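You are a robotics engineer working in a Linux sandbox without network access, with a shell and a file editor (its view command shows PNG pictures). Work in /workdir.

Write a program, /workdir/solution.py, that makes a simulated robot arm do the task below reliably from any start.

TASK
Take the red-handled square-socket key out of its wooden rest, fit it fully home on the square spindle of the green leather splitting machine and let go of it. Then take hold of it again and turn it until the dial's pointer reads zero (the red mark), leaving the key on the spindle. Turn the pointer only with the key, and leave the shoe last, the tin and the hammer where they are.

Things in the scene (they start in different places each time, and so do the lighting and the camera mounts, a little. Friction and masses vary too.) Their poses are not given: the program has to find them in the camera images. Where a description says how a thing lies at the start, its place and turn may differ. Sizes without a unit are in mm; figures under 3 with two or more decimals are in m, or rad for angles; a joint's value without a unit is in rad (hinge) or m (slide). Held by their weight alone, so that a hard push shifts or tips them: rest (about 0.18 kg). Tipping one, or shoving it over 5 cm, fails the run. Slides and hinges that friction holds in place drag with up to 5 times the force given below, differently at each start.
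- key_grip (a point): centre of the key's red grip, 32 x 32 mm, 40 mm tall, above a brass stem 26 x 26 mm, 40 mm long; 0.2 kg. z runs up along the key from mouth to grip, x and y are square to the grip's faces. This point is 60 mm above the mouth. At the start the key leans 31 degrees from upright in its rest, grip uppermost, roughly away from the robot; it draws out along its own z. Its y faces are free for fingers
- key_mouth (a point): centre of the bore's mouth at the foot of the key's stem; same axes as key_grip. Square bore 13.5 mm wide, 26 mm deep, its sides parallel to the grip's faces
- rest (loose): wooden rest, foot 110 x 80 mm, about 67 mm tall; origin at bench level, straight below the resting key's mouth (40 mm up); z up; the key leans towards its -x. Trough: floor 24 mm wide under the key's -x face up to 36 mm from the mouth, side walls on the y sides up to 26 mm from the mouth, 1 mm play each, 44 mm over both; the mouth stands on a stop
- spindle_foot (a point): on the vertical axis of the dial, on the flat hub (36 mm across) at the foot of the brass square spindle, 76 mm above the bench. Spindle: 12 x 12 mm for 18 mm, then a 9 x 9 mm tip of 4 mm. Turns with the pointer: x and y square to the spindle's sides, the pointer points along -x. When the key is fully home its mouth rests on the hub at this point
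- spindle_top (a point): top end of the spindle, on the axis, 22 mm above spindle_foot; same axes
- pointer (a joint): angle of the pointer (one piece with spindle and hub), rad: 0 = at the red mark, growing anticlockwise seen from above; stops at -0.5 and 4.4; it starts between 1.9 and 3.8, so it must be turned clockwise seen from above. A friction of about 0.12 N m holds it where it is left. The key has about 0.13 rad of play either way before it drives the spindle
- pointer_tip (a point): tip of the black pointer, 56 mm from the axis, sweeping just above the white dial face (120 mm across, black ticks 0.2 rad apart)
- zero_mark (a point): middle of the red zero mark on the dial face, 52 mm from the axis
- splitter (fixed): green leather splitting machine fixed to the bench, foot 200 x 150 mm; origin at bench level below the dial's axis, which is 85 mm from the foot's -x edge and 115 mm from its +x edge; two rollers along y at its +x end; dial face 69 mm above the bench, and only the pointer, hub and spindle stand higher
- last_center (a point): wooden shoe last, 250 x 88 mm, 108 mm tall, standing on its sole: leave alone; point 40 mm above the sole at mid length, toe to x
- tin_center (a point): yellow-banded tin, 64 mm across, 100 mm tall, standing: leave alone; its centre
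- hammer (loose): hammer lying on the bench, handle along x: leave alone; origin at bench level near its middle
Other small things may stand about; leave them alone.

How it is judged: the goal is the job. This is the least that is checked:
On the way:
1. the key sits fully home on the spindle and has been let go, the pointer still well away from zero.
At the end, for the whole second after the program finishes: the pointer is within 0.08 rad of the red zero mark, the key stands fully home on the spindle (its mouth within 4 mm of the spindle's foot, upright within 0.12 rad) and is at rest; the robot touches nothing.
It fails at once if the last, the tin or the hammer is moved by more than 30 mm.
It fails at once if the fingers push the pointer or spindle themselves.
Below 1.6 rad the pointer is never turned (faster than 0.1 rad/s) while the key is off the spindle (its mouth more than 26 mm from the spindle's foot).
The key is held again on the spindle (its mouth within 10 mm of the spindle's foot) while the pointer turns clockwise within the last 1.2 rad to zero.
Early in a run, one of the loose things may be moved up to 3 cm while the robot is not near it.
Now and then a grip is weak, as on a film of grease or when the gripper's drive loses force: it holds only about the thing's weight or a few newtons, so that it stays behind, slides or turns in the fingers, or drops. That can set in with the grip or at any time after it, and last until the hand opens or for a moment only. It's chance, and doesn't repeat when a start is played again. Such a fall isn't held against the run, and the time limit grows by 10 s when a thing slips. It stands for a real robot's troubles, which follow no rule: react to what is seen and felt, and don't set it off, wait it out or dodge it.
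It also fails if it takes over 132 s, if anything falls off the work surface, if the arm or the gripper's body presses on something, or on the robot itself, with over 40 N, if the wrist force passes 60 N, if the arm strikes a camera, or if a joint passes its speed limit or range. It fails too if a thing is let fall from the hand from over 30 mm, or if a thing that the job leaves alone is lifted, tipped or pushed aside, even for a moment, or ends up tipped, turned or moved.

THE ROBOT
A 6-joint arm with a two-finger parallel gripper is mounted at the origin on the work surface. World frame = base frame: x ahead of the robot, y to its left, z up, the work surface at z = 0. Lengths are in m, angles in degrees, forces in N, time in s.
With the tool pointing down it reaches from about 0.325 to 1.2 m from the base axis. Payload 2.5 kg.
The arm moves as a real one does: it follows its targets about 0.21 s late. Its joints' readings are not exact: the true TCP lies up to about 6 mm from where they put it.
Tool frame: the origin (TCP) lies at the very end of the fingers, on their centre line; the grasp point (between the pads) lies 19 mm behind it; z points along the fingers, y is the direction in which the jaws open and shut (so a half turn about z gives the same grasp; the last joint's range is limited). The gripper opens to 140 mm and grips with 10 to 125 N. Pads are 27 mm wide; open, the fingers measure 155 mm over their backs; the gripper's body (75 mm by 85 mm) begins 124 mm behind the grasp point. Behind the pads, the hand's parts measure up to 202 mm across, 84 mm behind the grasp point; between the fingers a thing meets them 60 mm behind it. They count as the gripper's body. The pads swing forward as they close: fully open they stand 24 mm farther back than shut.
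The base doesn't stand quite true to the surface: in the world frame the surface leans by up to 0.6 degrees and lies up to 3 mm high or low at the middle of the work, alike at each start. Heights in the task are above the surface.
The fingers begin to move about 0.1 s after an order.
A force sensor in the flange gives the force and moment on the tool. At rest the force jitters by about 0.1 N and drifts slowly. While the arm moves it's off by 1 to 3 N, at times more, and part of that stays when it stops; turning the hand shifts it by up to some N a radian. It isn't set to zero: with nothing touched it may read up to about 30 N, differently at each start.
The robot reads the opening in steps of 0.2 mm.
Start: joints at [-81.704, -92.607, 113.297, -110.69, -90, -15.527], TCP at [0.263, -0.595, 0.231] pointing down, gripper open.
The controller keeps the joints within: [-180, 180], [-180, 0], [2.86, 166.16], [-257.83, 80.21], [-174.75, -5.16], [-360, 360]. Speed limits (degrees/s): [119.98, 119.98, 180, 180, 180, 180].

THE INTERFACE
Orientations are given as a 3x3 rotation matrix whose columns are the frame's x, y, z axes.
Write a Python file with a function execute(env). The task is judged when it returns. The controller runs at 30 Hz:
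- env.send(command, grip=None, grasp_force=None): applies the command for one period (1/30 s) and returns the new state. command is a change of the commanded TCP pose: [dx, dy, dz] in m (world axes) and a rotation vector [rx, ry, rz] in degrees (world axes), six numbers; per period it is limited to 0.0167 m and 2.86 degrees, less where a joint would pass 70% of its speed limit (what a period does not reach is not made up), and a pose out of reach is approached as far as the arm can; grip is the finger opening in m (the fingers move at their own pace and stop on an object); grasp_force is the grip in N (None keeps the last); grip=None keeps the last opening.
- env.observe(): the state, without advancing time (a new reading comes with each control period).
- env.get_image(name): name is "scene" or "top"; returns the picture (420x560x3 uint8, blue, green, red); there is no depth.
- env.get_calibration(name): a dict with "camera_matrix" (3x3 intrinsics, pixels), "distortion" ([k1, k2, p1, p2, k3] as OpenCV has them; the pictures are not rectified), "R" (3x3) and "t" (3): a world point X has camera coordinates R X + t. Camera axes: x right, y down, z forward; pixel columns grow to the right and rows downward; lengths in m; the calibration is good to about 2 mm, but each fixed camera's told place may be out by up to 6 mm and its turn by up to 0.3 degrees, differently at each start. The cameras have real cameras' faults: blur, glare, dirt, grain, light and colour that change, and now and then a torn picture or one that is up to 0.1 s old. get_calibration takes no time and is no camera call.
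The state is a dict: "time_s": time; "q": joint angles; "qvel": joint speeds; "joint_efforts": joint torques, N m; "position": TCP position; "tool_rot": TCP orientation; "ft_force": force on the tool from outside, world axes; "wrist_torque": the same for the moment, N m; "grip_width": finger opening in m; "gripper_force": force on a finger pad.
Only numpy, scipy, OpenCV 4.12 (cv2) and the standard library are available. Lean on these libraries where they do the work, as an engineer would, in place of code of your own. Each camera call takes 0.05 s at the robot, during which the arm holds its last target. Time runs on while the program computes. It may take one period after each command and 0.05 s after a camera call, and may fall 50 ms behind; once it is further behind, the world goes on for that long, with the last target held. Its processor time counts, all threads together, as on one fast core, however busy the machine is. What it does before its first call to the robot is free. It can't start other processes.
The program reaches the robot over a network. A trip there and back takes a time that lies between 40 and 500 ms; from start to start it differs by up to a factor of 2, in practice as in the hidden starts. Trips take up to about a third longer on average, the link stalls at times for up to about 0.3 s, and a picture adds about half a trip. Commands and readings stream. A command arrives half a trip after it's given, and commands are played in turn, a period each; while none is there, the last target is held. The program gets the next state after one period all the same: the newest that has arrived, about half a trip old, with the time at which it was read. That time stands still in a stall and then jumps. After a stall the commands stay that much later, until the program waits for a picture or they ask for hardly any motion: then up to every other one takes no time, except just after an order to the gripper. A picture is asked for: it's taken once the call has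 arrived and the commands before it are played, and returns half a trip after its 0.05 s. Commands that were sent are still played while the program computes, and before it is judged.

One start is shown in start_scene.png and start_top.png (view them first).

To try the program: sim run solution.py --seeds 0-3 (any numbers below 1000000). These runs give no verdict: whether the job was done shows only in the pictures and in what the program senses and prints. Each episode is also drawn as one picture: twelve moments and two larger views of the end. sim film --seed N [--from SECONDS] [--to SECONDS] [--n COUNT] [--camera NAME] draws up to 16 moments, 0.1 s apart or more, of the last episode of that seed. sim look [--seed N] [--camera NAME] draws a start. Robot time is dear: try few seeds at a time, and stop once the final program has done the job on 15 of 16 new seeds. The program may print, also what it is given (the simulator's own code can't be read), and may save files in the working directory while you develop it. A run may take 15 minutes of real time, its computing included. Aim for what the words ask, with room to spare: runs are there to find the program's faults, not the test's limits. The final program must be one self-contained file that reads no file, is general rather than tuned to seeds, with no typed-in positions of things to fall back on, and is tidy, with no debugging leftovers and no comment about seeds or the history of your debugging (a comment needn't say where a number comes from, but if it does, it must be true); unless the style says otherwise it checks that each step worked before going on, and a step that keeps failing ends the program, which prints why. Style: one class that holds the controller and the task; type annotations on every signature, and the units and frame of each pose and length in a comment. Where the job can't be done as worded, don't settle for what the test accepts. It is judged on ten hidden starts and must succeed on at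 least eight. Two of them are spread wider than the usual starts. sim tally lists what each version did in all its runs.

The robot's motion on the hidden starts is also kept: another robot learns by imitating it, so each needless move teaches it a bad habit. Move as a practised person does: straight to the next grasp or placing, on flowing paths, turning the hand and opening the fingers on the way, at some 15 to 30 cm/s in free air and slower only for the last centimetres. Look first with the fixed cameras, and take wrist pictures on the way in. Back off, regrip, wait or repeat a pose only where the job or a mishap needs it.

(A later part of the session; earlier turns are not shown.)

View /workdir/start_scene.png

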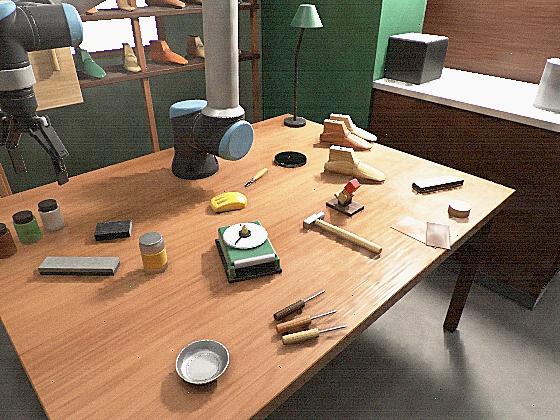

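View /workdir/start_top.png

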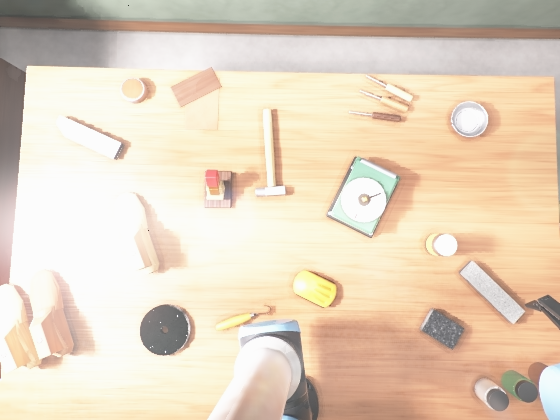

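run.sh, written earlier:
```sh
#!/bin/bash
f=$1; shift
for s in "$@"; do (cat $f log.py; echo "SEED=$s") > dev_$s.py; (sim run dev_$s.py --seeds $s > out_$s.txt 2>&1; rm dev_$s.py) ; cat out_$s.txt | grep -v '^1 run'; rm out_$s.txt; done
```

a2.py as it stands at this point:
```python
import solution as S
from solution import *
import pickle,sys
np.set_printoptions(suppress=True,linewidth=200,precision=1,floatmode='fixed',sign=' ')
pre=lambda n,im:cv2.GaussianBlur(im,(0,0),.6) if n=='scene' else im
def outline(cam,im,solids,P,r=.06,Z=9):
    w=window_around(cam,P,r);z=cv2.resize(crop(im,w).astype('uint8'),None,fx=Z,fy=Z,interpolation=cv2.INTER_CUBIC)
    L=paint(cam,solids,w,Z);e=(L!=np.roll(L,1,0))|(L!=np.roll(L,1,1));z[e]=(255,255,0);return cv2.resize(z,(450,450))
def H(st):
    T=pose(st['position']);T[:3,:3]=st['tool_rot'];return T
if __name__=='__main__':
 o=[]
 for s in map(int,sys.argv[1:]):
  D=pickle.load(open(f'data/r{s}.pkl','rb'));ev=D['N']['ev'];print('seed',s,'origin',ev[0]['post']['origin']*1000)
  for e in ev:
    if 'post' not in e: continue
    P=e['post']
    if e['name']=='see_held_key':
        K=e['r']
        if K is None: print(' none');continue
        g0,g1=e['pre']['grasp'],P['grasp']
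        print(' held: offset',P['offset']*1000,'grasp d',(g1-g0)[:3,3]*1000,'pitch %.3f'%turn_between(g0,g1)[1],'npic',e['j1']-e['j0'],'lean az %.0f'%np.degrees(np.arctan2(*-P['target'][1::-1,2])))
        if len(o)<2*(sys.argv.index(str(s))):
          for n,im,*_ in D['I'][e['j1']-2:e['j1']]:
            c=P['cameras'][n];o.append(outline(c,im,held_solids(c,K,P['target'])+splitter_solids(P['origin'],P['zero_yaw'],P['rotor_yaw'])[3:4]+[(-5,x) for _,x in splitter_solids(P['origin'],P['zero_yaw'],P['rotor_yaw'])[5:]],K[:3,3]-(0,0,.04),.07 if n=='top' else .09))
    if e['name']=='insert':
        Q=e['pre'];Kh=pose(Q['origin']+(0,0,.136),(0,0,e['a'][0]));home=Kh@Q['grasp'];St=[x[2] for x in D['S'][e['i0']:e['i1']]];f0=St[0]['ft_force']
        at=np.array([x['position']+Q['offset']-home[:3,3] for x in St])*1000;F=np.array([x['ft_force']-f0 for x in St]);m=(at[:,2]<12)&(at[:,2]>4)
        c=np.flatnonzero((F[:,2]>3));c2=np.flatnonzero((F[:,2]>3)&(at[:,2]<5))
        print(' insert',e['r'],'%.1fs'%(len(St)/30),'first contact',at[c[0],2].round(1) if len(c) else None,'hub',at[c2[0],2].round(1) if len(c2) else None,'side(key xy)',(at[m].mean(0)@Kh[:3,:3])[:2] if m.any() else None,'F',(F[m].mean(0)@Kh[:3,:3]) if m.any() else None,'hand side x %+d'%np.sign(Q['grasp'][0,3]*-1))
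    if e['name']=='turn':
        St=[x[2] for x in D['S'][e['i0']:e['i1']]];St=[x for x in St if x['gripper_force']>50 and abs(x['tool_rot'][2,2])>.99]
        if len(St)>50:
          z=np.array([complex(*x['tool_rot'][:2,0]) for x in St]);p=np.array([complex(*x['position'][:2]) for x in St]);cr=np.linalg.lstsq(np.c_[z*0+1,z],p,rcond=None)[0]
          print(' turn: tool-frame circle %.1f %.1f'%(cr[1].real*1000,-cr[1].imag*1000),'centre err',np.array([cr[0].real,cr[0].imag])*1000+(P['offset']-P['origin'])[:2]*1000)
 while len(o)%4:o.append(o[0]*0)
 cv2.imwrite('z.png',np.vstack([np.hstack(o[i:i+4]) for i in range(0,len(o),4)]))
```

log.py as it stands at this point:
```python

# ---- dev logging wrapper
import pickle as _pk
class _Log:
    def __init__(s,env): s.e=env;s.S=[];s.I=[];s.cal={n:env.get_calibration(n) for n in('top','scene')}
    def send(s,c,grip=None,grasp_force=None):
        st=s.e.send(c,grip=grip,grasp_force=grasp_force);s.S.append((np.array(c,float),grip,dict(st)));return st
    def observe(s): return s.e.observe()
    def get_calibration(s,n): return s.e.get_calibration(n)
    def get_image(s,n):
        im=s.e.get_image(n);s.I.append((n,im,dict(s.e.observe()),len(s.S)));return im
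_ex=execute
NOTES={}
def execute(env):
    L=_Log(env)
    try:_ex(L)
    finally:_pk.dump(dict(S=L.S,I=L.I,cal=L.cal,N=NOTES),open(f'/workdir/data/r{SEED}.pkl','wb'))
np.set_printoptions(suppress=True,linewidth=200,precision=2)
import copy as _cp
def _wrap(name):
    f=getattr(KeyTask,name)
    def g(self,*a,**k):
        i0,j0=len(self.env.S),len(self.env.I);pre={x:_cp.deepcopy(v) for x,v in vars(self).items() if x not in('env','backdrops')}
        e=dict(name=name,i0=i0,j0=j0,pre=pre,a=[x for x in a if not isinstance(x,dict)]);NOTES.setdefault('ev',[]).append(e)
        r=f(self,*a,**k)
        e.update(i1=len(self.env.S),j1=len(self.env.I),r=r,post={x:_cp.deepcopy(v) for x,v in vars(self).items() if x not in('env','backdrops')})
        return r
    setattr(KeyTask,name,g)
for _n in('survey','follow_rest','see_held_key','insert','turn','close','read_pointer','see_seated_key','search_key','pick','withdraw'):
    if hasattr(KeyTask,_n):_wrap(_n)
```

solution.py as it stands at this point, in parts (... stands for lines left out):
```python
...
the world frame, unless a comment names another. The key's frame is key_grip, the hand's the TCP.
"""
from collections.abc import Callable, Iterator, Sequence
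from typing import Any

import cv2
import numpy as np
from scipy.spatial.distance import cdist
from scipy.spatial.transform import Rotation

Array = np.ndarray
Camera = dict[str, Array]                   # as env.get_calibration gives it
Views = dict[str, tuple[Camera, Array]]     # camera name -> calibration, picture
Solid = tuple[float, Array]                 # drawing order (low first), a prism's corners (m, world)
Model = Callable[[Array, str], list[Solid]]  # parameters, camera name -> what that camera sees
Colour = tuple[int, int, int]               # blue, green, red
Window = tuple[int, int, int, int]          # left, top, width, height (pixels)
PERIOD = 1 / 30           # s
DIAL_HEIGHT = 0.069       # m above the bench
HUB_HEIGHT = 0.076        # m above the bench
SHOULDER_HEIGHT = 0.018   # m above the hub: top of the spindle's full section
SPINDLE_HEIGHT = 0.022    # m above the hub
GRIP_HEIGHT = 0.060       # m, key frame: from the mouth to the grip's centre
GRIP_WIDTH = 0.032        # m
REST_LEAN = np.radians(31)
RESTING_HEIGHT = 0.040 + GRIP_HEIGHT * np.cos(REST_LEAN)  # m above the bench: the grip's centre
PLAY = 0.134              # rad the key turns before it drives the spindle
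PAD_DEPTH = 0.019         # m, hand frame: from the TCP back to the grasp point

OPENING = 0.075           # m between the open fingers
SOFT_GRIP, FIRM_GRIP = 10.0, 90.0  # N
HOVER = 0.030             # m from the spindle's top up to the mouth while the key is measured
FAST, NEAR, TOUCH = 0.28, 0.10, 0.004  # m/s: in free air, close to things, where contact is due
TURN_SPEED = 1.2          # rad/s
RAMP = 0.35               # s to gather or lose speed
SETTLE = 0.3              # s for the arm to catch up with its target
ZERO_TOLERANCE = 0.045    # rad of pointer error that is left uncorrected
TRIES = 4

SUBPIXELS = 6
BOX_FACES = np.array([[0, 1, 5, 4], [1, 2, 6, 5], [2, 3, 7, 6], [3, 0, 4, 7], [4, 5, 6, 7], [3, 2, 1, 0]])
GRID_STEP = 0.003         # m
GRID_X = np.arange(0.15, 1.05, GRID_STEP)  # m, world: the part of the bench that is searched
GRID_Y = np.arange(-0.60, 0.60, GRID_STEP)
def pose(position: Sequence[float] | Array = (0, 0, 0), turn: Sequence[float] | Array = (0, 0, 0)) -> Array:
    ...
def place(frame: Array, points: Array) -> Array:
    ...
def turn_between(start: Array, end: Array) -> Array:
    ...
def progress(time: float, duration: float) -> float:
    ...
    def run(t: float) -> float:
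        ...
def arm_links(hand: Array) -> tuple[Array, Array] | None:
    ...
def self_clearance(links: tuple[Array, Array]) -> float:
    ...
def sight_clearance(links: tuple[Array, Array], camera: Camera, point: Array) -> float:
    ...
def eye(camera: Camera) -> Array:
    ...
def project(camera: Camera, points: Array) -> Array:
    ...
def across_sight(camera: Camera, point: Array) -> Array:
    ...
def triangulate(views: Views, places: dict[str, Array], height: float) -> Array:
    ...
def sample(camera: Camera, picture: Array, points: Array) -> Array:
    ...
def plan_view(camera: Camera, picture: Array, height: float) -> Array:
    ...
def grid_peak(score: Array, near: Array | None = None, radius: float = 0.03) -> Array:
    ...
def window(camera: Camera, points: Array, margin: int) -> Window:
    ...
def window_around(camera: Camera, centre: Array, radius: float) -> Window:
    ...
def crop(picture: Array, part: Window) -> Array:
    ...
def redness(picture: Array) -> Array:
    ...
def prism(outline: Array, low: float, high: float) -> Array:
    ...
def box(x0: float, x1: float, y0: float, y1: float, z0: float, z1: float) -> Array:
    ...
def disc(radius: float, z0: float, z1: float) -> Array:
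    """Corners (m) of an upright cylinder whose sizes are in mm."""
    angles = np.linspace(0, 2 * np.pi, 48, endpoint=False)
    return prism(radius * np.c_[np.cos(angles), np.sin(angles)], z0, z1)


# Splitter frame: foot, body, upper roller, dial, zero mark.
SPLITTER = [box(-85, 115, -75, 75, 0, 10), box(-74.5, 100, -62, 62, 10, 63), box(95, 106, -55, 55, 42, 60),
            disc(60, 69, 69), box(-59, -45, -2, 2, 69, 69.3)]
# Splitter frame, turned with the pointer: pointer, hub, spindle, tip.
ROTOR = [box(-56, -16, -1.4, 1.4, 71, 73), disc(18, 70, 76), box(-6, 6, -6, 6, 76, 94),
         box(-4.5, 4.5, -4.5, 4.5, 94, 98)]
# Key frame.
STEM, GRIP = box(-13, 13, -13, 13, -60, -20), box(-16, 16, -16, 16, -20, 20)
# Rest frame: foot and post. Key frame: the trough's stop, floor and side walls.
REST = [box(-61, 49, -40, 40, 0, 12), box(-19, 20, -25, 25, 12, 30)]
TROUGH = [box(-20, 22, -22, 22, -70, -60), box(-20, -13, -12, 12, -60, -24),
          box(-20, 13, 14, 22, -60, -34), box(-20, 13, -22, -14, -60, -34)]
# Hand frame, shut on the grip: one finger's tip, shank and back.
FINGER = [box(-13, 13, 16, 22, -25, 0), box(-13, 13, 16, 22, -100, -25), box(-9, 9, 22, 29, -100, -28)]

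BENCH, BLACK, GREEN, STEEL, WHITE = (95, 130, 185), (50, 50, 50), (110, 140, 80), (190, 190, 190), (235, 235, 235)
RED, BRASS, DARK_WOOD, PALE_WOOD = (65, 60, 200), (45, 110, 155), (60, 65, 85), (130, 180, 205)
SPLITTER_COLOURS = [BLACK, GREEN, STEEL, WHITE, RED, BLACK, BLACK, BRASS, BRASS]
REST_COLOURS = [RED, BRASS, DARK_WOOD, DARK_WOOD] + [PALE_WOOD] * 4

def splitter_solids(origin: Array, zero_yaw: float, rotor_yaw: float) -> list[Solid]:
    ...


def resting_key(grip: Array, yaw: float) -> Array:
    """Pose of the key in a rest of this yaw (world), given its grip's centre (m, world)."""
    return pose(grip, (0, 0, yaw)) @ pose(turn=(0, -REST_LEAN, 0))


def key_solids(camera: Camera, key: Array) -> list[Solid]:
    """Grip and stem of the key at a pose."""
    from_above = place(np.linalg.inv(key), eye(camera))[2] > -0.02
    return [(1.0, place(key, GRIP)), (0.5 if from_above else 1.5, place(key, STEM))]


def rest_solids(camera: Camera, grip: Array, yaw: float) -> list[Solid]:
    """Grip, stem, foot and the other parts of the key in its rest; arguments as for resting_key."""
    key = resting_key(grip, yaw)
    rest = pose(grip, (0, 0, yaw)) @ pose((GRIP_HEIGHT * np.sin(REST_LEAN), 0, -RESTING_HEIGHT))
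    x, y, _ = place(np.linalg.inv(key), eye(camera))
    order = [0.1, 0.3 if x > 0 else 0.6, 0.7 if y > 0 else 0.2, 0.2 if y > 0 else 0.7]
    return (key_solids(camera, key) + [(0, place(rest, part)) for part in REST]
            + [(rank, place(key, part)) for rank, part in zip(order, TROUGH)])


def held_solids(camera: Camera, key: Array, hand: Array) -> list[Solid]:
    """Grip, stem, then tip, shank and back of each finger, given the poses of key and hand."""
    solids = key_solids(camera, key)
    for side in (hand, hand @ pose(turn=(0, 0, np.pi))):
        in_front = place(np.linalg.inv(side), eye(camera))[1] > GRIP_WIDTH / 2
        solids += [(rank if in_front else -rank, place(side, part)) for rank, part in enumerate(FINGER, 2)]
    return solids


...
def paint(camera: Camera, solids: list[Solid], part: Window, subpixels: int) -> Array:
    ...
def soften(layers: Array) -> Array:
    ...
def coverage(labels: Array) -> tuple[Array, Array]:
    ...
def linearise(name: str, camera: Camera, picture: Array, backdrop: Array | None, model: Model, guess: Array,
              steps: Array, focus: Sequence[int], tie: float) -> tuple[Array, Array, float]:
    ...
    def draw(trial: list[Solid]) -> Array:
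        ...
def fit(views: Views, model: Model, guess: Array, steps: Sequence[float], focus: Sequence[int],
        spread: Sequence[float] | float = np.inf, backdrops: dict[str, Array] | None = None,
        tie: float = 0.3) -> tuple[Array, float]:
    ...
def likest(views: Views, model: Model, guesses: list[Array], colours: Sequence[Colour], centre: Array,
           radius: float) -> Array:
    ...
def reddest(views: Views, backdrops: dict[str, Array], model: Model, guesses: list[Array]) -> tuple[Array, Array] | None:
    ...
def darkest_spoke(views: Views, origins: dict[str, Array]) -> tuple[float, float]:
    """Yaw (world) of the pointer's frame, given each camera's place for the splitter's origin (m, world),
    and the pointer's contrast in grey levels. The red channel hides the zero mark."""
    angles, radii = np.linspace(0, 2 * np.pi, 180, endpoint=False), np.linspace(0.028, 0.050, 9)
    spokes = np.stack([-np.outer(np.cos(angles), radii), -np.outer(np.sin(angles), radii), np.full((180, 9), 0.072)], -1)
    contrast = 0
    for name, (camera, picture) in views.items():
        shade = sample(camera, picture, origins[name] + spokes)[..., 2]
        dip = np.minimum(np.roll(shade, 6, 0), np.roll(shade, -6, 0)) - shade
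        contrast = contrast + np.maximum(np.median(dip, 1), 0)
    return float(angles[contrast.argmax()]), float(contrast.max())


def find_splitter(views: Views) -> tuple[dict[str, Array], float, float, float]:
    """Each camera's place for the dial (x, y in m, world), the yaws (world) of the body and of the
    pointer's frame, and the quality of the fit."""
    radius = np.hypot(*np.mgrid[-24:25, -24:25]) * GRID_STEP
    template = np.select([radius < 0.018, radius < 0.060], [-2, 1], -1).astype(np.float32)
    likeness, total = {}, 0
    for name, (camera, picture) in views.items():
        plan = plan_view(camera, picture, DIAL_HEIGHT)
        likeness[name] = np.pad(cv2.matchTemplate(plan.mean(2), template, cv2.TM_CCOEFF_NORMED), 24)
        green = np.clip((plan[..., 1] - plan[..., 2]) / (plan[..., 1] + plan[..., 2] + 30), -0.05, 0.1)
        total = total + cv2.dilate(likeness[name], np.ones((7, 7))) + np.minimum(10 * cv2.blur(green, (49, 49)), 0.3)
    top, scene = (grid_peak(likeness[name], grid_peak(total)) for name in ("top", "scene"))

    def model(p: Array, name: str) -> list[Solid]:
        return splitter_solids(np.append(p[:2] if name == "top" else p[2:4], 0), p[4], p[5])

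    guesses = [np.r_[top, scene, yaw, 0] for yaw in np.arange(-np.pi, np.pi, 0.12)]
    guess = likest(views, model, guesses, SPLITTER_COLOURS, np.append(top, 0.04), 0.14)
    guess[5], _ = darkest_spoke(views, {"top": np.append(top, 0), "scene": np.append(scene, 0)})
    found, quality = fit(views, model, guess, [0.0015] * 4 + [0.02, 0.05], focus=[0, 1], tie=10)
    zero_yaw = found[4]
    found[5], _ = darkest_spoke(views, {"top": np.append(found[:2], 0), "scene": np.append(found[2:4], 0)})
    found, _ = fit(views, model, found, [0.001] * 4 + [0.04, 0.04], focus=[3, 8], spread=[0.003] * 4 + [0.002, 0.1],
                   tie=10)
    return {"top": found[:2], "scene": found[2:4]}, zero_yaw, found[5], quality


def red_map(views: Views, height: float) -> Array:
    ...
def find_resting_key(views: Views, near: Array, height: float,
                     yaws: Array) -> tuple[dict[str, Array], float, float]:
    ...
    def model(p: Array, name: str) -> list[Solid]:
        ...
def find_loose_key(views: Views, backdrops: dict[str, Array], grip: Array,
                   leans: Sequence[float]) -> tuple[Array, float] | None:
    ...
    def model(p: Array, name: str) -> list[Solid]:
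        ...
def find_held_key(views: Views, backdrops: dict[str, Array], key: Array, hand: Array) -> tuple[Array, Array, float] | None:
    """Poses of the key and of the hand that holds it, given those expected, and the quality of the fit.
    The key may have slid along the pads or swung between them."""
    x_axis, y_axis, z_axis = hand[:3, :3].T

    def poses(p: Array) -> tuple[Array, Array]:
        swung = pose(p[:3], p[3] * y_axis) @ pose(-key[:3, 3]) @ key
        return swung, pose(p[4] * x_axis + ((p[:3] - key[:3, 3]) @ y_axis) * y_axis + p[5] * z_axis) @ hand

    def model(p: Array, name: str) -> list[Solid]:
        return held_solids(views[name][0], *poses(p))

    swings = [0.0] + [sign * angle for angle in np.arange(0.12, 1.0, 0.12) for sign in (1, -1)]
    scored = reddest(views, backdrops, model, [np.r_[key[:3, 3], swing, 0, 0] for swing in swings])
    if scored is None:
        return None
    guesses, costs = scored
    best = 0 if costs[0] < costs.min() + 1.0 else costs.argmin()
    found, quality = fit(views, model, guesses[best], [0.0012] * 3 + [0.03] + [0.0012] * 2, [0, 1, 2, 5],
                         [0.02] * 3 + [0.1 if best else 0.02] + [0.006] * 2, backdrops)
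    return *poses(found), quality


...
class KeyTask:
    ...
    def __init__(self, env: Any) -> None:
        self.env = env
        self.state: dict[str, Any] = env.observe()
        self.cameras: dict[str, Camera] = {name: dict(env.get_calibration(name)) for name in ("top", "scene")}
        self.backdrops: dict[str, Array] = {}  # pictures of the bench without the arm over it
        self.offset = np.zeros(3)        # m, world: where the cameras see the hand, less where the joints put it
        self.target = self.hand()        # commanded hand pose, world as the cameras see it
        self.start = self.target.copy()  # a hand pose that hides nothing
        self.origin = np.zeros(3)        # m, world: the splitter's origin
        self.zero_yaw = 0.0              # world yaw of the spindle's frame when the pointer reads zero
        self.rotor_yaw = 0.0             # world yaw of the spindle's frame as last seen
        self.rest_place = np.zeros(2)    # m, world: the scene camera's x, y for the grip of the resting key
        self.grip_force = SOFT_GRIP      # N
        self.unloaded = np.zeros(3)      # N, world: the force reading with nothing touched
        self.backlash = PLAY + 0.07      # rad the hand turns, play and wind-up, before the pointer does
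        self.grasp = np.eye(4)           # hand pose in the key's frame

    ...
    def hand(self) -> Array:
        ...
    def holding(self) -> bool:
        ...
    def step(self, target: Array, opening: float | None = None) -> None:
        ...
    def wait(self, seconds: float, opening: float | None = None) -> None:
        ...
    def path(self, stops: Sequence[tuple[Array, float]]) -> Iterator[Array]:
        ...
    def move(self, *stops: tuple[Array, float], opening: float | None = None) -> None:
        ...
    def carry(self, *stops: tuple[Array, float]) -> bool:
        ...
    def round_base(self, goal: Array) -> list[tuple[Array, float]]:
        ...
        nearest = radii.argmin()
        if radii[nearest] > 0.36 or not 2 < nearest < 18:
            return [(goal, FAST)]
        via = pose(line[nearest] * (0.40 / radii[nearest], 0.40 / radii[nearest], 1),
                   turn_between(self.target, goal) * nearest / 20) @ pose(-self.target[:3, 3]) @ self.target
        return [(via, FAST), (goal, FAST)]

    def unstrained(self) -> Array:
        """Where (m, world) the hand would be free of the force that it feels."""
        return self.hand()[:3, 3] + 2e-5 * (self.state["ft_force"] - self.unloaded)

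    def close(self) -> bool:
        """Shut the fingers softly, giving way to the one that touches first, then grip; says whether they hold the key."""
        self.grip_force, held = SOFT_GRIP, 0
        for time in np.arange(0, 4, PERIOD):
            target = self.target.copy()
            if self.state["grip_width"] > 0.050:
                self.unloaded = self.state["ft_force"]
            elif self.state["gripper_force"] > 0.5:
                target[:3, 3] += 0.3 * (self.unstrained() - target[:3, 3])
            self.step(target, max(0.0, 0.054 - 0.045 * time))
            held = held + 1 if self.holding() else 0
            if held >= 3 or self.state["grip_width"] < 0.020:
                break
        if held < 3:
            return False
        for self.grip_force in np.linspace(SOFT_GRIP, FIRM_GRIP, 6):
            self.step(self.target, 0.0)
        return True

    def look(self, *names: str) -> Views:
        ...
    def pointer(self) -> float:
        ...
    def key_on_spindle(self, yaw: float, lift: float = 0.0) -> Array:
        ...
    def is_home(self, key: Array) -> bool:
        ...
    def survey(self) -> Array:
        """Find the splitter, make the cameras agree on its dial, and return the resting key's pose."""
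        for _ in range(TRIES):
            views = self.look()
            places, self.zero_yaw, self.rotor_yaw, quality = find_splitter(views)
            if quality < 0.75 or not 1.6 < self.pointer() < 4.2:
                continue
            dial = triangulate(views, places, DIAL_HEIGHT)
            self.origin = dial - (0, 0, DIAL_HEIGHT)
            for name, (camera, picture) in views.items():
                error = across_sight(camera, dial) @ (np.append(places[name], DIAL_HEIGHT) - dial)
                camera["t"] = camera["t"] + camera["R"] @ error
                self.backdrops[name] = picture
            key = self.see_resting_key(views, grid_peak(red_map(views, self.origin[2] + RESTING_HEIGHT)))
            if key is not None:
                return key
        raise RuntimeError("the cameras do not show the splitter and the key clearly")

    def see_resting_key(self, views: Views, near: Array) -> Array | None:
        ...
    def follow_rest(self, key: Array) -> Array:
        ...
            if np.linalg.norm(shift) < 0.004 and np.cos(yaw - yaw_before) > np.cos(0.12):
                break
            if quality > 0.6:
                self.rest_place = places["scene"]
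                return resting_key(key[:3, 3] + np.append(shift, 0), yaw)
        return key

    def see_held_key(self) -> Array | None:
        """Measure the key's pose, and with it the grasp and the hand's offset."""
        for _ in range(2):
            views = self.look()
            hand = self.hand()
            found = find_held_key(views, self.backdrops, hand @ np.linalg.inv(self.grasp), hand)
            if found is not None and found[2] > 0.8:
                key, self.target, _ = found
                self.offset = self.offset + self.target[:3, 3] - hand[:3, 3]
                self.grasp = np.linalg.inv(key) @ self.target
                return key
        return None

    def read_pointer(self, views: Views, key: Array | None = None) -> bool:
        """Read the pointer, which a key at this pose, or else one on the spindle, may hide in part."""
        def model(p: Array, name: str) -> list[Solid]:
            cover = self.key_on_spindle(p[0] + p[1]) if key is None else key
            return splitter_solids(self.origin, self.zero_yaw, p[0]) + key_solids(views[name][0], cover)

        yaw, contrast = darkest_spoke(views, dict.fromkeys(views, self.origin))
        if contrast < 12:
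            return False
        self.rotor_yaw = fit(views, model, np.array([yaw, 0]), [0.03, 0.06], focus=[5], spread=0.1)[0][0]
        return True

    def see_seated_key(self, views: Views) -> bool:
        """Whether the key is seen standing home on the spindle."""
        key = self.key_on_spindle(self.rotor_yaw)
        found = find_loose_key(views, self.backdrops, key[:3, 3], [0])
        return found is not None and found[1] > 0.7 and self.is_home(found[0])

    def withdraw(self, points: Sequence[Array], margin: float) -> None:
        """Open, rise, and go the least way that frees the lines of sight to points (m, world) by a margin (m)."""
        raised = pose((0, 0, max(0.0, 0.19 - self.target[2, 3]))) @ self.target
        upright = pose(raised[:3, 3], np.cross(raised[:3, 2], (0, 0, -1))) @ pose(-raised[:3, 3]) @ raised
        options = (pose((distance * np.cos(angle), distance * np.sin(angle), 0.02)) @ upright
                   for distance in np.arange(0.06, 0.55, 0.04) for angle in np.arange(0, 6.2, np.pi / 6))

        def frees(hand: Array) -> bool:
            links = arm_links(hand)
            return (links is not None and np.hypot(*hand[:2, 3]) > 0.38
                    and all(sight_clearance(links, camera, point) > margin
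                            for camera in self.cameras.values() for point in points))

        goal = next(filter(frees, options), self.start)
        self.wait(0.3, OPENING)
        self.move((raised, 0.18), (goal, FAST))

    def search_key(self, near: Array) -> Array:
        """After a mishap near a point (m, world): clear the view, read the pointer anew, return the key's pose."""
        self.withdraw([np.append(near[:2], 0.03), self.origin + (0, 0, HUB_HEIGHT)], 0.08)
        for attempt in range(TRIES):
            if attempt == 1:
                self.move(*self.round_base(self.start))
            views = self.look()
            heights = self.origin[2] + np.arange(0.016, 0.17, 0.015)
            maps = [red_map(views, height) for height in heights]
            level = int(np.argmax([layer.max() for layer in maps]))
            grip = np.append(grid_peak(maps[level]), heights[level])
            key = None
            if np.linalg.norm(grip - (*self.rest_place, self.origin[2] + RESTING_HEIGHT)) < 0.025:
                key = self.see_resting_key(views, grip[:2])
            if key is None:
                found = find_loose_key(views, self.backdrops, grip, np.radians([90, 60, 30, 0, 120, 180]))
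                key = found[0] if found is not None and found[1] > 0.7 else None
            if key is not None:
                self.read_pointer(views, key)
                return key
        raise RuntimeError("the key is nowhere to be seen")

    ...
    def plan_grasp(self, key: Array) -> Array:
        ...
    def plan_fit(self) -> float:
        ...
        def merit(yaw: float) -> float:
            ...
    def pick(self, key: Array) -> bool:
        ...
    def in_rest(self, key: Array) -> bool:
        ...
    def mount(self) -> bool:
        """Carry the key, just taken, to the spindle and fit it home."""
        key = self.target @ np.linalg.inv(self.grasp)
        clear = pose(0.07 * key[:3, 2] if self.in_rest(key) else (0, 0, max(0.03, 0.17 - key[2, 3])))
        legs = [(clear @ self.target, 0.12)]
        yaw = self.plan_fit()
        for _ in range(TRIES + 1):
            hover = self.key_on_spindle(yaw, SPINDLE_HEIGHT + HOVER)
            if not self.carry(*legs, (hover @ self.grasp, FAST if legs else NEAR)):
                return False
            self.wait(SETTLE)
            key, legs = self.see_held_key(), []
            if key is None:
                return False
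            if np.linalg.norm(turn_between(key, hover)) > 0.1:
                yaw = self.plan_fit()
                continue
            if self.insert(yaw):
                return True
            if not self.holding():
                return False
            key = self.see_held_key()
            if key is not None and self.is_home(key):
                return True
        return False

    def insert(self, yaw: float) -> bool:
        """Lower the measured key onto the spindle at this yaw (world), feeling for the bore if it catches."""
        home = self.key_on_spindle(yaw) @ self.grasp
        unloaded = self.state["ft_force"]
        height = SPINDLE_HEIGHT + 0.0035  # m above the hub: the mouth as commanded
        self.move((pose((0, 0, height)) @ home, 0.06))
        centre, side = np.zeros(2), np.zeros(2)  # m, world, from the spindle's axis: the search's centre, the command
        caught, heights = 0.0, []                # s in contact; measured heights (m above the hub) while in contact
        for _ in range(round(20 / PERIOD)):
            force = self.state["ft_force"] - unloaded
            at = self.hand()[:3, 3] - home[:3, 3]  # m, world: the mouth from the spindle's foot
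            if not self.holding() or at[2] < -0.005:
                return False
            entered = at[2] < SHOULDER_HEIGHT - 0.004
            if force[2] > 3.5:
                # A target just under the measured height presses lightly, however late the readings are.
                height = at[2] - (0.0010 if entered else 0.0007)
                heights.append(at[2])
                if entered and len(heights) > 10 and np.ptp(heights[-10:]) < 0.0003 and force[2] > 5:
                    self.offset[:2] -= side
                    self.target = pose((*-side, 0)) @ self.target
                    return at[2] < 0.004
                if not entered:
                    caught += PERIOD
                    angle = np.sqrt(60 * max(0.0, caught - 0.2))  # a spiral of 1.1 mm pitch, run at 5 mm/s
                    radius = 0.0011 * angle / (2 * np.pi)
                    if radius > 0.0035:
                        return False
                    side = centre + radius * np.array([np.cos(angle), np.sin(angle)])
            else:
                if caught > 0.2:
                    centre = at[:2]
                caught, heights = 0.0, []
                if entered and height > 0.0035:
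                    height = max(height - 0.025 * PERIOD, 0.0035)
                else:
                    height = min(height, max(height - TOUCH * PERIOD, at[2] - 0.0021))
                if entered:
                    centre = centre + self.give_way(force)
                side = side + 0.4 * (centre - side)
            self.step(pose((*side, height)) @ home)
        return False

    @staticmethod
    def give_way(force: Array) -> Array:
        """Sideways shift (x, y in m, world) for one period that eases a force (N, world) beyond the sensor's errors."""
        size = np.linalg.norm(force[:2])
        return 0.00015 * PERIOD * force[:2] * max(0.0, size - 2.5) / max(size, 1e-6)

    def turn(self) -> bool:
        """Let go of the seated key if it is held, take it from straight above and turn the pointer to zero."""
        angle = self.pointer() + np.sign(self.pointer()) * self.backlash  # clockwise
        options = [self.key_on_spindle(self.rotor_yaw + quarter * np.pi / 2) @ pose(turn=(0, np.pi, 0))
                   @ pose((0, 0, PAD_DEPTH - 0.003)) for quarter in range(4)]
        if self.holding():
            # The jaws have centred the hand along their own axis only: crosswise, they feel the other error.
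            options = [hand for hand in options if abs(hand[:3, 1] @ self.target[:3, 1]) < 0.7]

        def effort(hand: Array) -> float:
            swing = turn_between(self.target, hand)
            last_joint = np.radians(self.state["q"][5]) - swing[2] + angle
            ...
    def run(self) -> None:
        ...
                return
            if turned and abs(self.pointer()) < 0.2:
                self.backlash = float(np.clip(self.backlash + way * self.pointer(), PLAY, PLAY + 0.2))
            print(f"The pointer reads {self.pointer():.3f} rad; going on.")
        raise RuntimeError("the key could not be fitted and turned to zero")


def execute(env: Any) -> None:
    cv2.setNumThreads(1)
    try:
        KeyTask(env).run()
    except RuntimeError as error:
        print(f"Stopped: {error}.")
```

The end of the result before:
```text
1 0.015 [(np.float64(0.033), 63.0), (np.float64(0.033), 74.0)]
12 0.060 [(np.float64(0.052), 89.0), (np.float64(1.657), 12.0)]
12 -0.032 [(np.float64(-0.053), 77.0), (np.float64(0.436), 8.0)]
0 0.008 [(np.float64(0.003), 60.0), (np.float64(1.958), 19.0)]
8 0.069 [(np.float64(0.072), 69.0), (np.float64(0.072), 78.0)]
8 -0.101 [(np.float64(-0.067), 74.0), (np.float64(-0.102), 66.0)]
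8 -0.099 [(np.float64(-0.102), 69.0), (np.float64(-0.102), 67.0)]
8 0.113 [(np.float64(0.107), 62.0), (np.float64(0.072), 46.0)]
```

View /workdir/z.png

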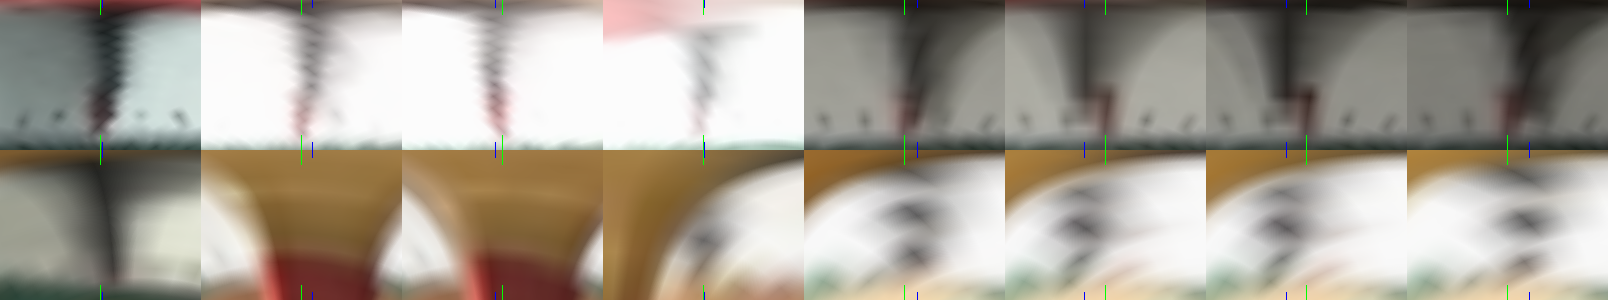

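```bash
cd /workdir; python3 - <<'E'
s=open('solution.py').read()
def rep(a,b):
    global s
    assert a in s,a
    s=s.replace(a,b)
def cut(a,b,new):
    global s
    i=s.index(a);j=s.index(b,i);s=s[:i]+new+s[j:]
rep("""# Key frame.
STEM, GRIP = box(-13, 13, -13, 13, -60, -20), box(-16, 16, -16, 16, -20, 20)
""","")
cut("def key_solids","def rest_solids",'''def key_solids(camera: Camera, key: Array, trim: float = 0.5) -> list[Solid]:
    """Grip and stem of the key at a pose, less a trim (mm) all round: bright surroundings make it look smaller."""
    grip, stem = 16 - trim, 13 - trim
    from_above = place(np.linalg.inv(key), eye(camera))[2] > -0.02
    return [(1.0, place(key, box(-grip, grip, -grip, grip, trim - 20, 20 - trim))),
            (0.5 if from_above else 1.5, place(key, box(-stem, stem, -stem, stem, trim - 60, trim - 20)))]


''')
rep("key: Array, hand: Array) -> list[Solid]:","key: Array, hand: Array, trim: float) -> list[Solid]:")
rep("    solids = key_solids(camera, key)\n","    solids = key_solids(camera, key, trim)\n")
rep("held_solids(views[name][0], *poses(p))","held_solids(views[name][0], *poses(p), p[6] if name == \"top\" else p[7])")
rep("swing, 0, 0] for","swing, 0, 0, 1.0, 0.5] for")
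rep("[0.0012] * 2, [0, 1, 2, 5]","[0.0012] * 2 + [0.7] * 2, [0, 1, 2, 5]")
rep("+ [0.006] * 2, backdrops","+ [0.006] * 2 + [0.3] * 2, backdrops")
rep("box(-13, 13, 16, 22, -25, 0), box(-13, 13, 16, 22, -100, -25), box(-9, 9, 22, 29, -100, -28)","box(-13, 13, 15, 21.5, -28, -4), box(-13, 13, 15, 21.5, -100, -28), box(-9, 9, 21.5, 28.5, -100, -32)")
cut("    angles, radii = np.linspace(0, 2 * np.pi, 180","def find_splitter",'''    angles, radii = np.meshgrid(np.radians(np.arange(0, 360, 0.5)), np.linspace(0.027, 0.047, 14), indexing="ij")
    spokes = np.stack([-radii * np.cos(angles), -radii * np.sin(angles), np.full_like(radii, 0.072)], -1)
    contrast = 0
    for name, (camera, picture) in views.items():
        shade = gaussian_filter1d(sample(camera, picture, origins[name] + spokes)[..., 2], 4, axis=0, mode="wrap")
        dip = np.minimum(np.roll(shade, 24, 0), np.roll(shade, -24, 0)) - shade
        contrast = contrast + (1 if name == "top" else 0.4) * np.maximum(dip, 0).mean(1)
    return float(angles[contrast.argmax(), 0]), float(contrast.max())


''')
rep("from scipy.spatial.distance","from scipy.ndimage import gaussian_filter1d\nfrom scipy.spatial.distance")
cut("    def read_pointer","    def withdraw",'''    def read_pointer(self, views: Views) -> bool:
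        """Read the pointer anew; False if it is hidden."""
        yaw, contrast = darkest_spoke(views, dict.fromkeys(views, self.origin))
        if contrast > 15:
            self.rotor_yaw = yaw
        return contrast > 15

    def see_seated_key(self) -> Array | None:
        """Read the pointer, and return the key's pose if it stands home on the spindle."""
        for _ in range(2):
            views = self.look()
            found = find_loose_key(views, self.backdrops, self.key_on_spindle(0)[:3, 3], [0])
            if found is not None and found[1] > 0.7 and self.is_home(found[0]) and self.read_pointer(views):
                return found[0]
        return None

''')
rep("""            if key is not None:
                self.read_pointer(views, key)
                return key""","""            if key is not None and (self.read_pointer(views) or not self.is_home(key)):
                return key""")
cut("    def unstrained","    def close",'''    def load(self) -> Array:
        """Force (N, world) on the fingers since they were last free. Across the hand it is taken from
        the moment, whose reading drifts less as the hand turns."""
        along, lever = self.state["tool_rot"][:, 2], 0.39  # m
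        force, moment = (self.state[name] - self.unloaded[name] for name in ("ft_force", "wrist_torque"))
        return np.cross(moment, along) / lever + along * (along @ force)

    def unstrained(self) -> Array:
        """Where (m, world) the hand would be about free of its load."""
        return self.hand()[:3, 3] + np.array([6e-5, 6e-5, 2e-5]) * self.load()

''')
rep("        self.unloaded = np.zeros(3)      # N, world: the force reading with nothing touched","        self.unloaded = self.state       # readings with nothing touched")
rep("""                self.unloaded = self.state["ft_force"]
""","""                self.unloaded = self.state
""")
rep("""                target[:3, 3] += 0.3 * (self.unstrained() - target[:3, 3])
""","""                jaws = target[:3, 1]
                gap = max(0.0, self.state["grip_width"] - GRIP_WIDTH) * np.clip(self.load() @ jaws / 12, -1, 1) ** 3
                target[:3, 3] += 0.3 * (self.unstrained() + jaws * gap / 2 - target[:3, 3])
""")
cut("    def insert","    def turn(",'''    def insert(self, yaw: float) -> bool:
        """Lower the measured key onto the spindle at this yaw (world), feeling for the bore if it catches."""
        home = self.key_on_spindle(yaw) @ self.grasp
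        unloaded = self.state["ft_force"]
        height = SPINDLE_HEIGHT + 0.003  # m above the hub: the mouth as commanded
        self.move((pose((0, 0, height)) @ home, 0.06))
        side, centre, freed = np.zeros((3, 2))  # m, world, from the axis: command, search's centre, where it came free
        ledge, searched = np.inf, 0.0           # m above the hub at which it is caught; s of search there
        pressed: list[float] = []               # m above the hub: measured heights while in contact
        for _ in range(round(20 / PERIOD)):
            force = self.state["ft_force"] - unloaded
            at = self.hand()[:3, 3] - home[:3, 3]  # m, world: the mouth from the spindle's foot
            if not self.holding() or at[2] < -0.005:
                return False
            entered = at[2] < SHOULDER_HEIGHT - 0.0035
            if force[2] < 3.5:
                if pressed and searched > 0.2:
                    freed = at[:2] + 0.0006 * (at[:2] - centre) / (np.linalg.norm(at[:2] - centre) + 1e-4)
                pressed = []
                freed = freed + self.give_way(force, 2.5)
                aim = freed
                if entered and height > 0.003:
                    height = max(height - 0.025 * PERIOD, 0.003)
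                else:
                    height = min(height, max(height - TOUCH * PERIOD, at[2] - 0.0021))
            else:
                # A target just under the measured height presses lightly, however late the readings are.
                height = at[2] - 0.0008
                pressed.append(at[2])
                if at[2] < 0.006:
                    if len(pressed) >= 10 and np.ptp(pressed[-10:]) < 0.0003:
                        self.offset[:2] -= side
                        self.target = pose((*-side, 0)) @ self.target
                        return True
                    aim = side
                else:
                    if at[2] < ledge - 0.0025:
                        ledge, searched, centre = at[2], 0.0, side
                    searched += PERIOD
                    angle = np.sqrt(70 * max(0.0, searched - 0.2))  # a spiral of 1.1 mm pitch, run at 6 mm/s
                    radius = 0.0011 * angle / (2 * np.pi)
                    if radius > 0.0035:
                        return False
                    centre = centre + self.give_way(force, 3 + 0.4 * force[2])
                    aim = centre + radius * np.array([np.cos(angle), np.sin(angle)])
            side = side + 0.6 * (aim - side)
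            self.step(pose((*side, height)) @ home)
        return False

    @staticmethod
    def give_way(force: Array, allowed: float) -> Array:
        """Sideways shift (x, y in m, world) for one period that eases a force (N, world) above an allowed size (N)."""
        size = np.linalg.norm(force[:2])
        return 0.00015 * PERIOD * force[:2] * max(0.0, size - allowed) / max(size, 1e-6)

''')
cut("    def turn(","def execute",'''    def regrip(self, key: Array) -> bool:
        """Let go of the seated key, at this pose, if it is held, and take it from straight above."""
        across = key[:3, np.abs(key[2, :2]).argmin()]
        options = [self.key_on_spindle(np.arctan2(across[1], across[0]) + quarter * np.pi / 2)
                   @ pose(turn=(0, np.pi, 0)) @ pose((0, 0, PAD_DEPTH - 0.002)) for quarter in range(4)]

        def effort(hand: Array) -> float:
            swing = turn_between(self.target, hand)
            last_joint = np.radians(self.state["q"][5]) - swing[2] + self.pointer()
            return float(np.linalg.norm(swing)) + 10 * (abs(last_joint) > 5.3)

        if self.holding():
            # The jaws have centred the hand along their own axis only: crosswise, they feel the other error.
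            hand = min((hand for hand in options if abs(hand[:3, 1] @ self.target[:3, 1]) < 0.7), key=effort)
            self.wait(0.25, OPENING)
            self.move((hand, NEAR))
        else:
            hand = min(options, key=effort)
            self.move((pose((0, 0, 0.06)) @ hand, FAST), (hand, NEAR), opening=OPENING)
        self.wait(0.1)
        return self.close()

    def turn(self) -> bool:
        """Turn the held key until the pointer should read zero; False if the grip gives."""
        hand, shift = self.target, np.zeros(3)  # the shift (m, world) is how far the hand has given way
        way = np.sign(self.pointer())
        askew = (np.arctan2(hand[1, 0], hand[0, 0]) - self.rotor_yaw + np.pi / 4) % (np.pi / 2) - np.pi / 4
        duration = max(abs(self.pointer() + askew + way * self.backlash) / TURN_SPEED, RAMP)
        moments, sums = np.zeros((2, 2), complex), np.zeros(2, complex)
        for time in np.arange(PERIOD, duration + RAMP + SETTLE, PERIOD):
            if not self.holding():
                return False
            done = turn_between(self.hand(), hand)[2]  # clockwise, as measured
            if 0.3 < done % (2 * np.pi) < 0.6 and self.pointer() > 1:
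                torque = np.clip((self.state["wrist_torque"] - self.unloaded["wrist_torque"])[2], 0.1, 0.65)
                self.backlash += 0.3 * (PLAY + WIND_UP[0] + WIND_UP[1] * torque - self.backlash)
            # A hand that grips off its axis has to circle as it turns. The circle (complex x + iy, m, world)
            # is fitted on the way, so that the late readings do not hold the hand back.
            free = self.unstrained() - hand[:3, 3]
            terms = np.array([1, np.exp(-1j * done)])
            moments = 0.95 * moments + np.outer(terms.conj(), terms)
            sums = 0.95 * sums + terms.conj() * complex(*free[:2])
            centre, radius = np.linalg.solve(moments + np.diag([0, 0.7]), sums)
            angle = (self.pointer() + askew + way * self.backlash) * progress(time, duration)
            aim = centre + radius * np.exp(-1j * angle)
            shift += 0.3 * (np.array([aim.real, aim.imag, free[2] - 5e-5]) - shift)
            self.step(pose(shift) @ hand @ pose(turn=(0, 0, angle)))
        self.offset[:2] -= (centre.real, centre.imag)
        self.target = pose((-centre.real, -centre.imag, 0)) @ self.target
        return True

    def run(self) -> None:
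        key = self.survey()
        for _ in range(TRIES + 2):
            if not self.is_home(key):
                if not (self.pick(key) and self.mount()):
                    print("The key slipped or would not go on; looking for it.")
                    key = self.search_key(self.target[:3, 3])
                    continue
                key = self.target @ np.linalg.inv(self.grasp)
            way = np.sign(self.pointer())
            turned = self.regrip(key) and self.turn()
            pointer = place(pose(self.origin, (0, 0, self.zero_yaw)), np.array([-0.03 * turned, 0, HUB_HEIGHT]))
            self.withdraw([pointer], 0.05 if turned else 0.07)
            key = self.see_seated_key()
            if key is None:
                print("The key is not seen home on the spindle; looking for it.")
                key = self.search_key(self.origin)
            if self.is_home(key) and abs(self.pointer()) < ZERO_TOLERANCE:
                print(f"Done: the key is home and the pointer reads {self.pointer():.3f} rad.")
                return
            print(f"The pointer reads {self.pointer():.3f} rad; going on.")
            if turned and abs(self.pointer()) < 0.2:
                self.backlash = float(np.clip(self.backlash + 0.7 * way * self.pointer(), PLAY, PLAY + 0.2))
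        raise RuntimeError("the key could not be fitted and turned to zero")


''')
rep("PAD_DEPTH = 0.019 ","WIND_UP = 0.035, 0.17     # rad, and rad per N m, by which fingers and socket give under the torque\nPAD_DEPTH = 0.019 ")
rep("PLAY + 0.07 ","PLAY + 0.10 ")
rep("ZERO_TOLERANCE = 0.045","ZERO_TOLERANCE = 0.050")
open('solution.py','w').write(s)
E
sed -i "s/'turn','close'/'turn','regrip','close'/" log.py
sed -i "s/held_solids(c,K,P\['target'\])/held_solids(c,K,P['target'],0)/" a2.py
cat > a9.py <<'E'
from a2 import *
# replay the in-hand fit against where the key really went in
for s in map(int,sys.argv[1:]):
  D=pickle.load(open(f'data/r{s}.pkl','rb'));ev=[e for e in D['N']['ev'] if 'post' in e];ref={n:pre(n,im) for n,im,*_ in D['I'][ev[0]['j1']-2:ev[0]['j1']]}
  I=[e for e in ev if e['name']=='insert' and e['r']]
  if not I: continue
  I=I[0];h=[e for e in ev if e['name']=='see_held_key' and e['i1']<=I['i0']][-1]
  Q=I['pre'];Kh=pose(Q['origin']+(0,0,.136),(0,0,I['a'][0]));home=Kh@Q['grasp'];St=[x[2] for x in D['S'][I['i0']:I['i1']]];f0=St[0]['ft_force']
  at=np.array([x['position']+Q['offset']-home[:3,3] for x in St]);F=np.array([x['ft_force']-f0 for x in St]);m=(at[:,2]<.012)&(at[:,2]>.005)
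  err=np.r_[at[m].mean(0)[:2],at[np.flatnonzero((F[:,2]>3)&(at[:,2]<.006))[0],2]]
  mouth=lambda K:place(K,np.array([0,0,-.06]));true=mouth(h['r'])-err
  P=h['pre'];V={n:(P['cameras'][n],pre(n,im)) for n,im,*_ in D['I'][h['j1']-2:h['j1']]};T=H(D['I'][h['j1']-1][2]);T[:3,3]+=P['offset'];K0=T@np.linalg.inv(P['grasp'])
  K,Hd,q=find_held_key(V,ref,K0,T);R=Kh[:3,:3]
  print('%3d'%s,'old err',err@R*1000,'new err',(mouth(K)-true)@R*1000,'pitch %.3f'%(turn_between(K0,K)@K0[:3,1]),'hand',(Hd-T)[:3,3]@R*1000,'was',(h['post']['target']-T)[:3,3]@R*1000,'q %.2f'%q,'F',F[m].mean(0)@R,'t %.1f'%(len(St)/30),'az %.0f'%np.degrees(np.arctan2(R[1,0],R[0,0])))
E
python3 a9.py 1 12 0 8; mkdir -p old; cp data/r*.pkl old/; ./run.sh solution.py 8 12 3 11 22 2; python3 a2.py 8 12 3 11 22 2; python3 a9.py 8 12 3 11 22 2
```

```text
  1 old err [-0.1 -0.1  1.6] new err [-1.6 -0.0  2.1] pitch -0.033 hand [ 6.4 -0.7 -1.0] was [ 9.7 -0.8  1.7] q 0.93 F [ 0.3 -1.2  0.9] t 7.2 az 143
 12 old err [ 0.8 -2.1 -1.8] new err [ 1.1 -2.0 -1.1] pitch -0.064 hand [-1.4 -0.4 -2.3] was [ 0.2 -0.5  1.1] q 0.96 F [ 1.2  0.1  0.4] t 14.8 az -173
  0 old err [ 0.0 -0.0  2.8] new err [-0.6  0.3  1.8] pitch -0.056 hand [ 2.8 -6.2  1.2] was [ 6.8 -6.4  5.5] q 0.97 F [-0.7 -0.0 -0.5] t 7.2 az 94
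  8 old err [ 1.7  1.6  0.7] new err [-0.8  0.2  0.4] pitch 0.027 hand [-0.0 -0.3 -2.9] was [-0.7  1.1  1.4] q 0.98 F [-0.4  0.5  0.7] t 13.6 az 138
seed 8: ran (37.54 s, 1.14 s of it while the program computed)
  peaks (forces smoothed over 0.04 s; joint_speed as a share of its limit): {'wrist_N': 39.34, 'joint_speed': 0.42}
  printed:
    Done: the key is home and the pointer reads 0.020 rad.
seed 8 drawn, picture: /workdir/pics/film_19_8.png
seed 12: ran (37.5 s, 1.36 s of it while the program computed)
  peaks (forces smoothed over 0.04 s; joint_speed as a share of its limit): {'wrist_N': 26.96, 'joint_speed': 0.39}
  printed:
    Done: the key is home and the pointer reads 0.023 rad.
seed 12 drawn, picture: /workdir/pics/film_20_12.png
seed 3: ran (34.48 s, 1.12 s of it while the program computed)
  peaks (forces smoothed over 0.04 s; joint_speed as a share of its limit): {'wrist_N': 20.78, 'joint_speed': 0.45}
  printed:
    Done: the key is home and the pointer reads 0.002 rad.
seed 3 drawn, picture: /workdir/pics/film_21_3.png
seed 11: ran (27.27 s, 1.25 s of it while the program computed)
  peaks (forces smoothed over 0.04 s; joint_speed as a share of its limit): {'wrist_N': 21.93, 'joint_speed': 0.49}
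  printed:
    Done: the key is home and the pointer reads -0.042 rad.
seed 11 drawn, picture: /workdir/pics/film_22_11.png
seed 22: ran (37.58 s, 1.27 s of it while the program computed)
  peaks (forces smoothed over 0.04 s; joint_speed as a share of its limit): {'wrist_N': 22.84, 'joint_speed': 0.49}
  printed:
    The pointer reads 2.511 rad; going on.
    Done: the key is home and the pointer reads 0.042 rad.
seed 22 drawn, picture: /workdir/pics/film_23_22.png
seed 2: ran (28.31 s, 1.1 s of it while the program computed)
  peaks (forces smoothed over 0.04 s; joint_speed as a share of its limit): {'wrist_N': 23.28, 'joint_speed': 0.4}
  printed:
    Done: the key is home and the pointer reads 0.012 rad.
seed 2 drawn, picture: /workdir/pics/film_24_2.png
seed 8 origin [574.5 171.6  -0.9]
 held: offset [ 3.6  1.1 -3.9] grasp d [-0.3  0.0  1.5] pitch 0.013 npic 2 lean az 138
 insert True 14.9s first contact 22.1 hub 0.8 side(key xy) [-3.3  1.9] F [ 1.5 -4.8  1.5] hand side x +1
 turn: tool-frame circle -3.5 2.7 centre err [-4.0  4.6]
seed 12 origin [ 585.1 -264.5   -1.5]
 held: offset [ 0.9  0.6 -2.2] grasp d [-7.2  0.0  1.3] pitch 0.064 npic 2 lean az -173
 insert True 13.9s first contact 20.2 hub -1.3 side(key xy) [ 1.6 -3.6] F [-0.2  2.9  1.8] hand side x +1
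seed 3 origin [537.4 -81.2   0.1]
 held: offset [ 2.1 -4.8 -0.4] grasp d [-5.2  0.0  4.8] pitch 0.053 npic 2 lean az 175
 insert True 11.1s first contact 15.9 hub -1.8 side(key xy) [ 1.5 -0.9] F [ 0.0  0.1  0.6] hand side x +1
 turn: tool-frame circle -0.8 1.1 centre err [ 0.3  0.0]
seed 11 origin [ 390.0  265.4    0.2]
 held: offset [-5.0  2.0  2.4] grasp d [ 2.8 -0.0  4.0] pitch 0.073 npic 2 lean az 124
 insert True 6.7s first contact 1.3 hub 1.3 side(key xy) [-0.0 -0.0] F [-0.9 -0.6 -0.4] hand side x +1
 turn: tool-frame circle -1.4 1.9 centre err [ 0.0  1.0]
seed 22 origin [ 575.9 -146.7    0.2]
 held: offset [-0.6 -1.7 -0.4] grasp d [-3.7  0.0  1.6] pitch 0.069 npic 2 lean az -137
 insert True 8.9s first contact 19.0 hub 1.3 side(key xy) [ 0.6 -1.3] F [ 0.6 -0.4 -0.0] hand side x +1
seed 2 origin [ 595.9  192.2    1.3]
 held: offset [ 7.0 -0.8  2.0] grasp d [-4.1  0.0 11.2] pitch -0.002 npic 2 lean az 155
 insert True 7.8s first contact 18.1 hub 0.4 side(key xy) [-1.4  0.5] F [ 0.1 -0.0  0.5] hand side x +1
 turn: tool-frame circle -0.3 1.2 centre err [ 0.3  0.3]
  8 old err [-3.3  1.9  0.8] new err [-3.3  1.9  0.8] pitch -0.013 hand [-1.9 -3.2 -3.9] was [-1.9 -3.2 -3.9] q 0.98 F [ 1.3 -4.7  1.5] t 14.9 az 138
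 12 old err [ 1.6 -3.6 -1.3] new err [ 1.6 -3.6 -1.3] pitch -0.064 hand [-1.0 -0.5 -2.2] was [-1.0 -0.5 -2.2] q 0.96 F [-0.1  2.9  1.6] t 13.9 az -173
  3 old err [ 1.5 -0.9 -1.8] new err [ 1.5 -0.9 -1.8] pitch -0.053 hand [-2.5  4.6 -0.4] was [-2.5  4.6 -0.4] q 0.95 F [ 0.1  0.1  0.6] t 11.1 az 175
 11 old err [ 0.0 -0.0  1.3] new err [ 0.0 -0.0  1.3] pitch -0.073 hand [ 4.5  3.0  2.4] was [ 4.5  3.0  2.4] q 0.94 F [-0.7 -0.7 -0.4] t 6.7 az 124
 22 old err [ 0.6 -1.3  1.3] new err [ 0.6 -1.3  1.3] pitch -0.069 hand [ 1.7  0.8 -0.4] was [ 1.7  0.8 -0.4] q 0.94 F [ 0.6 -0.4 -0.0] t 8.9 az -137
  2 old err [-1.4  0.5  0.4] new err [-1.4  0.5  0.4] pitch 0.002 hand [-6.7 -2.3  2.0] was [-6.7 -2.3  2.0] q 0.95 F [ 0.2  0.0  0.6] t 7.8 az 155
```

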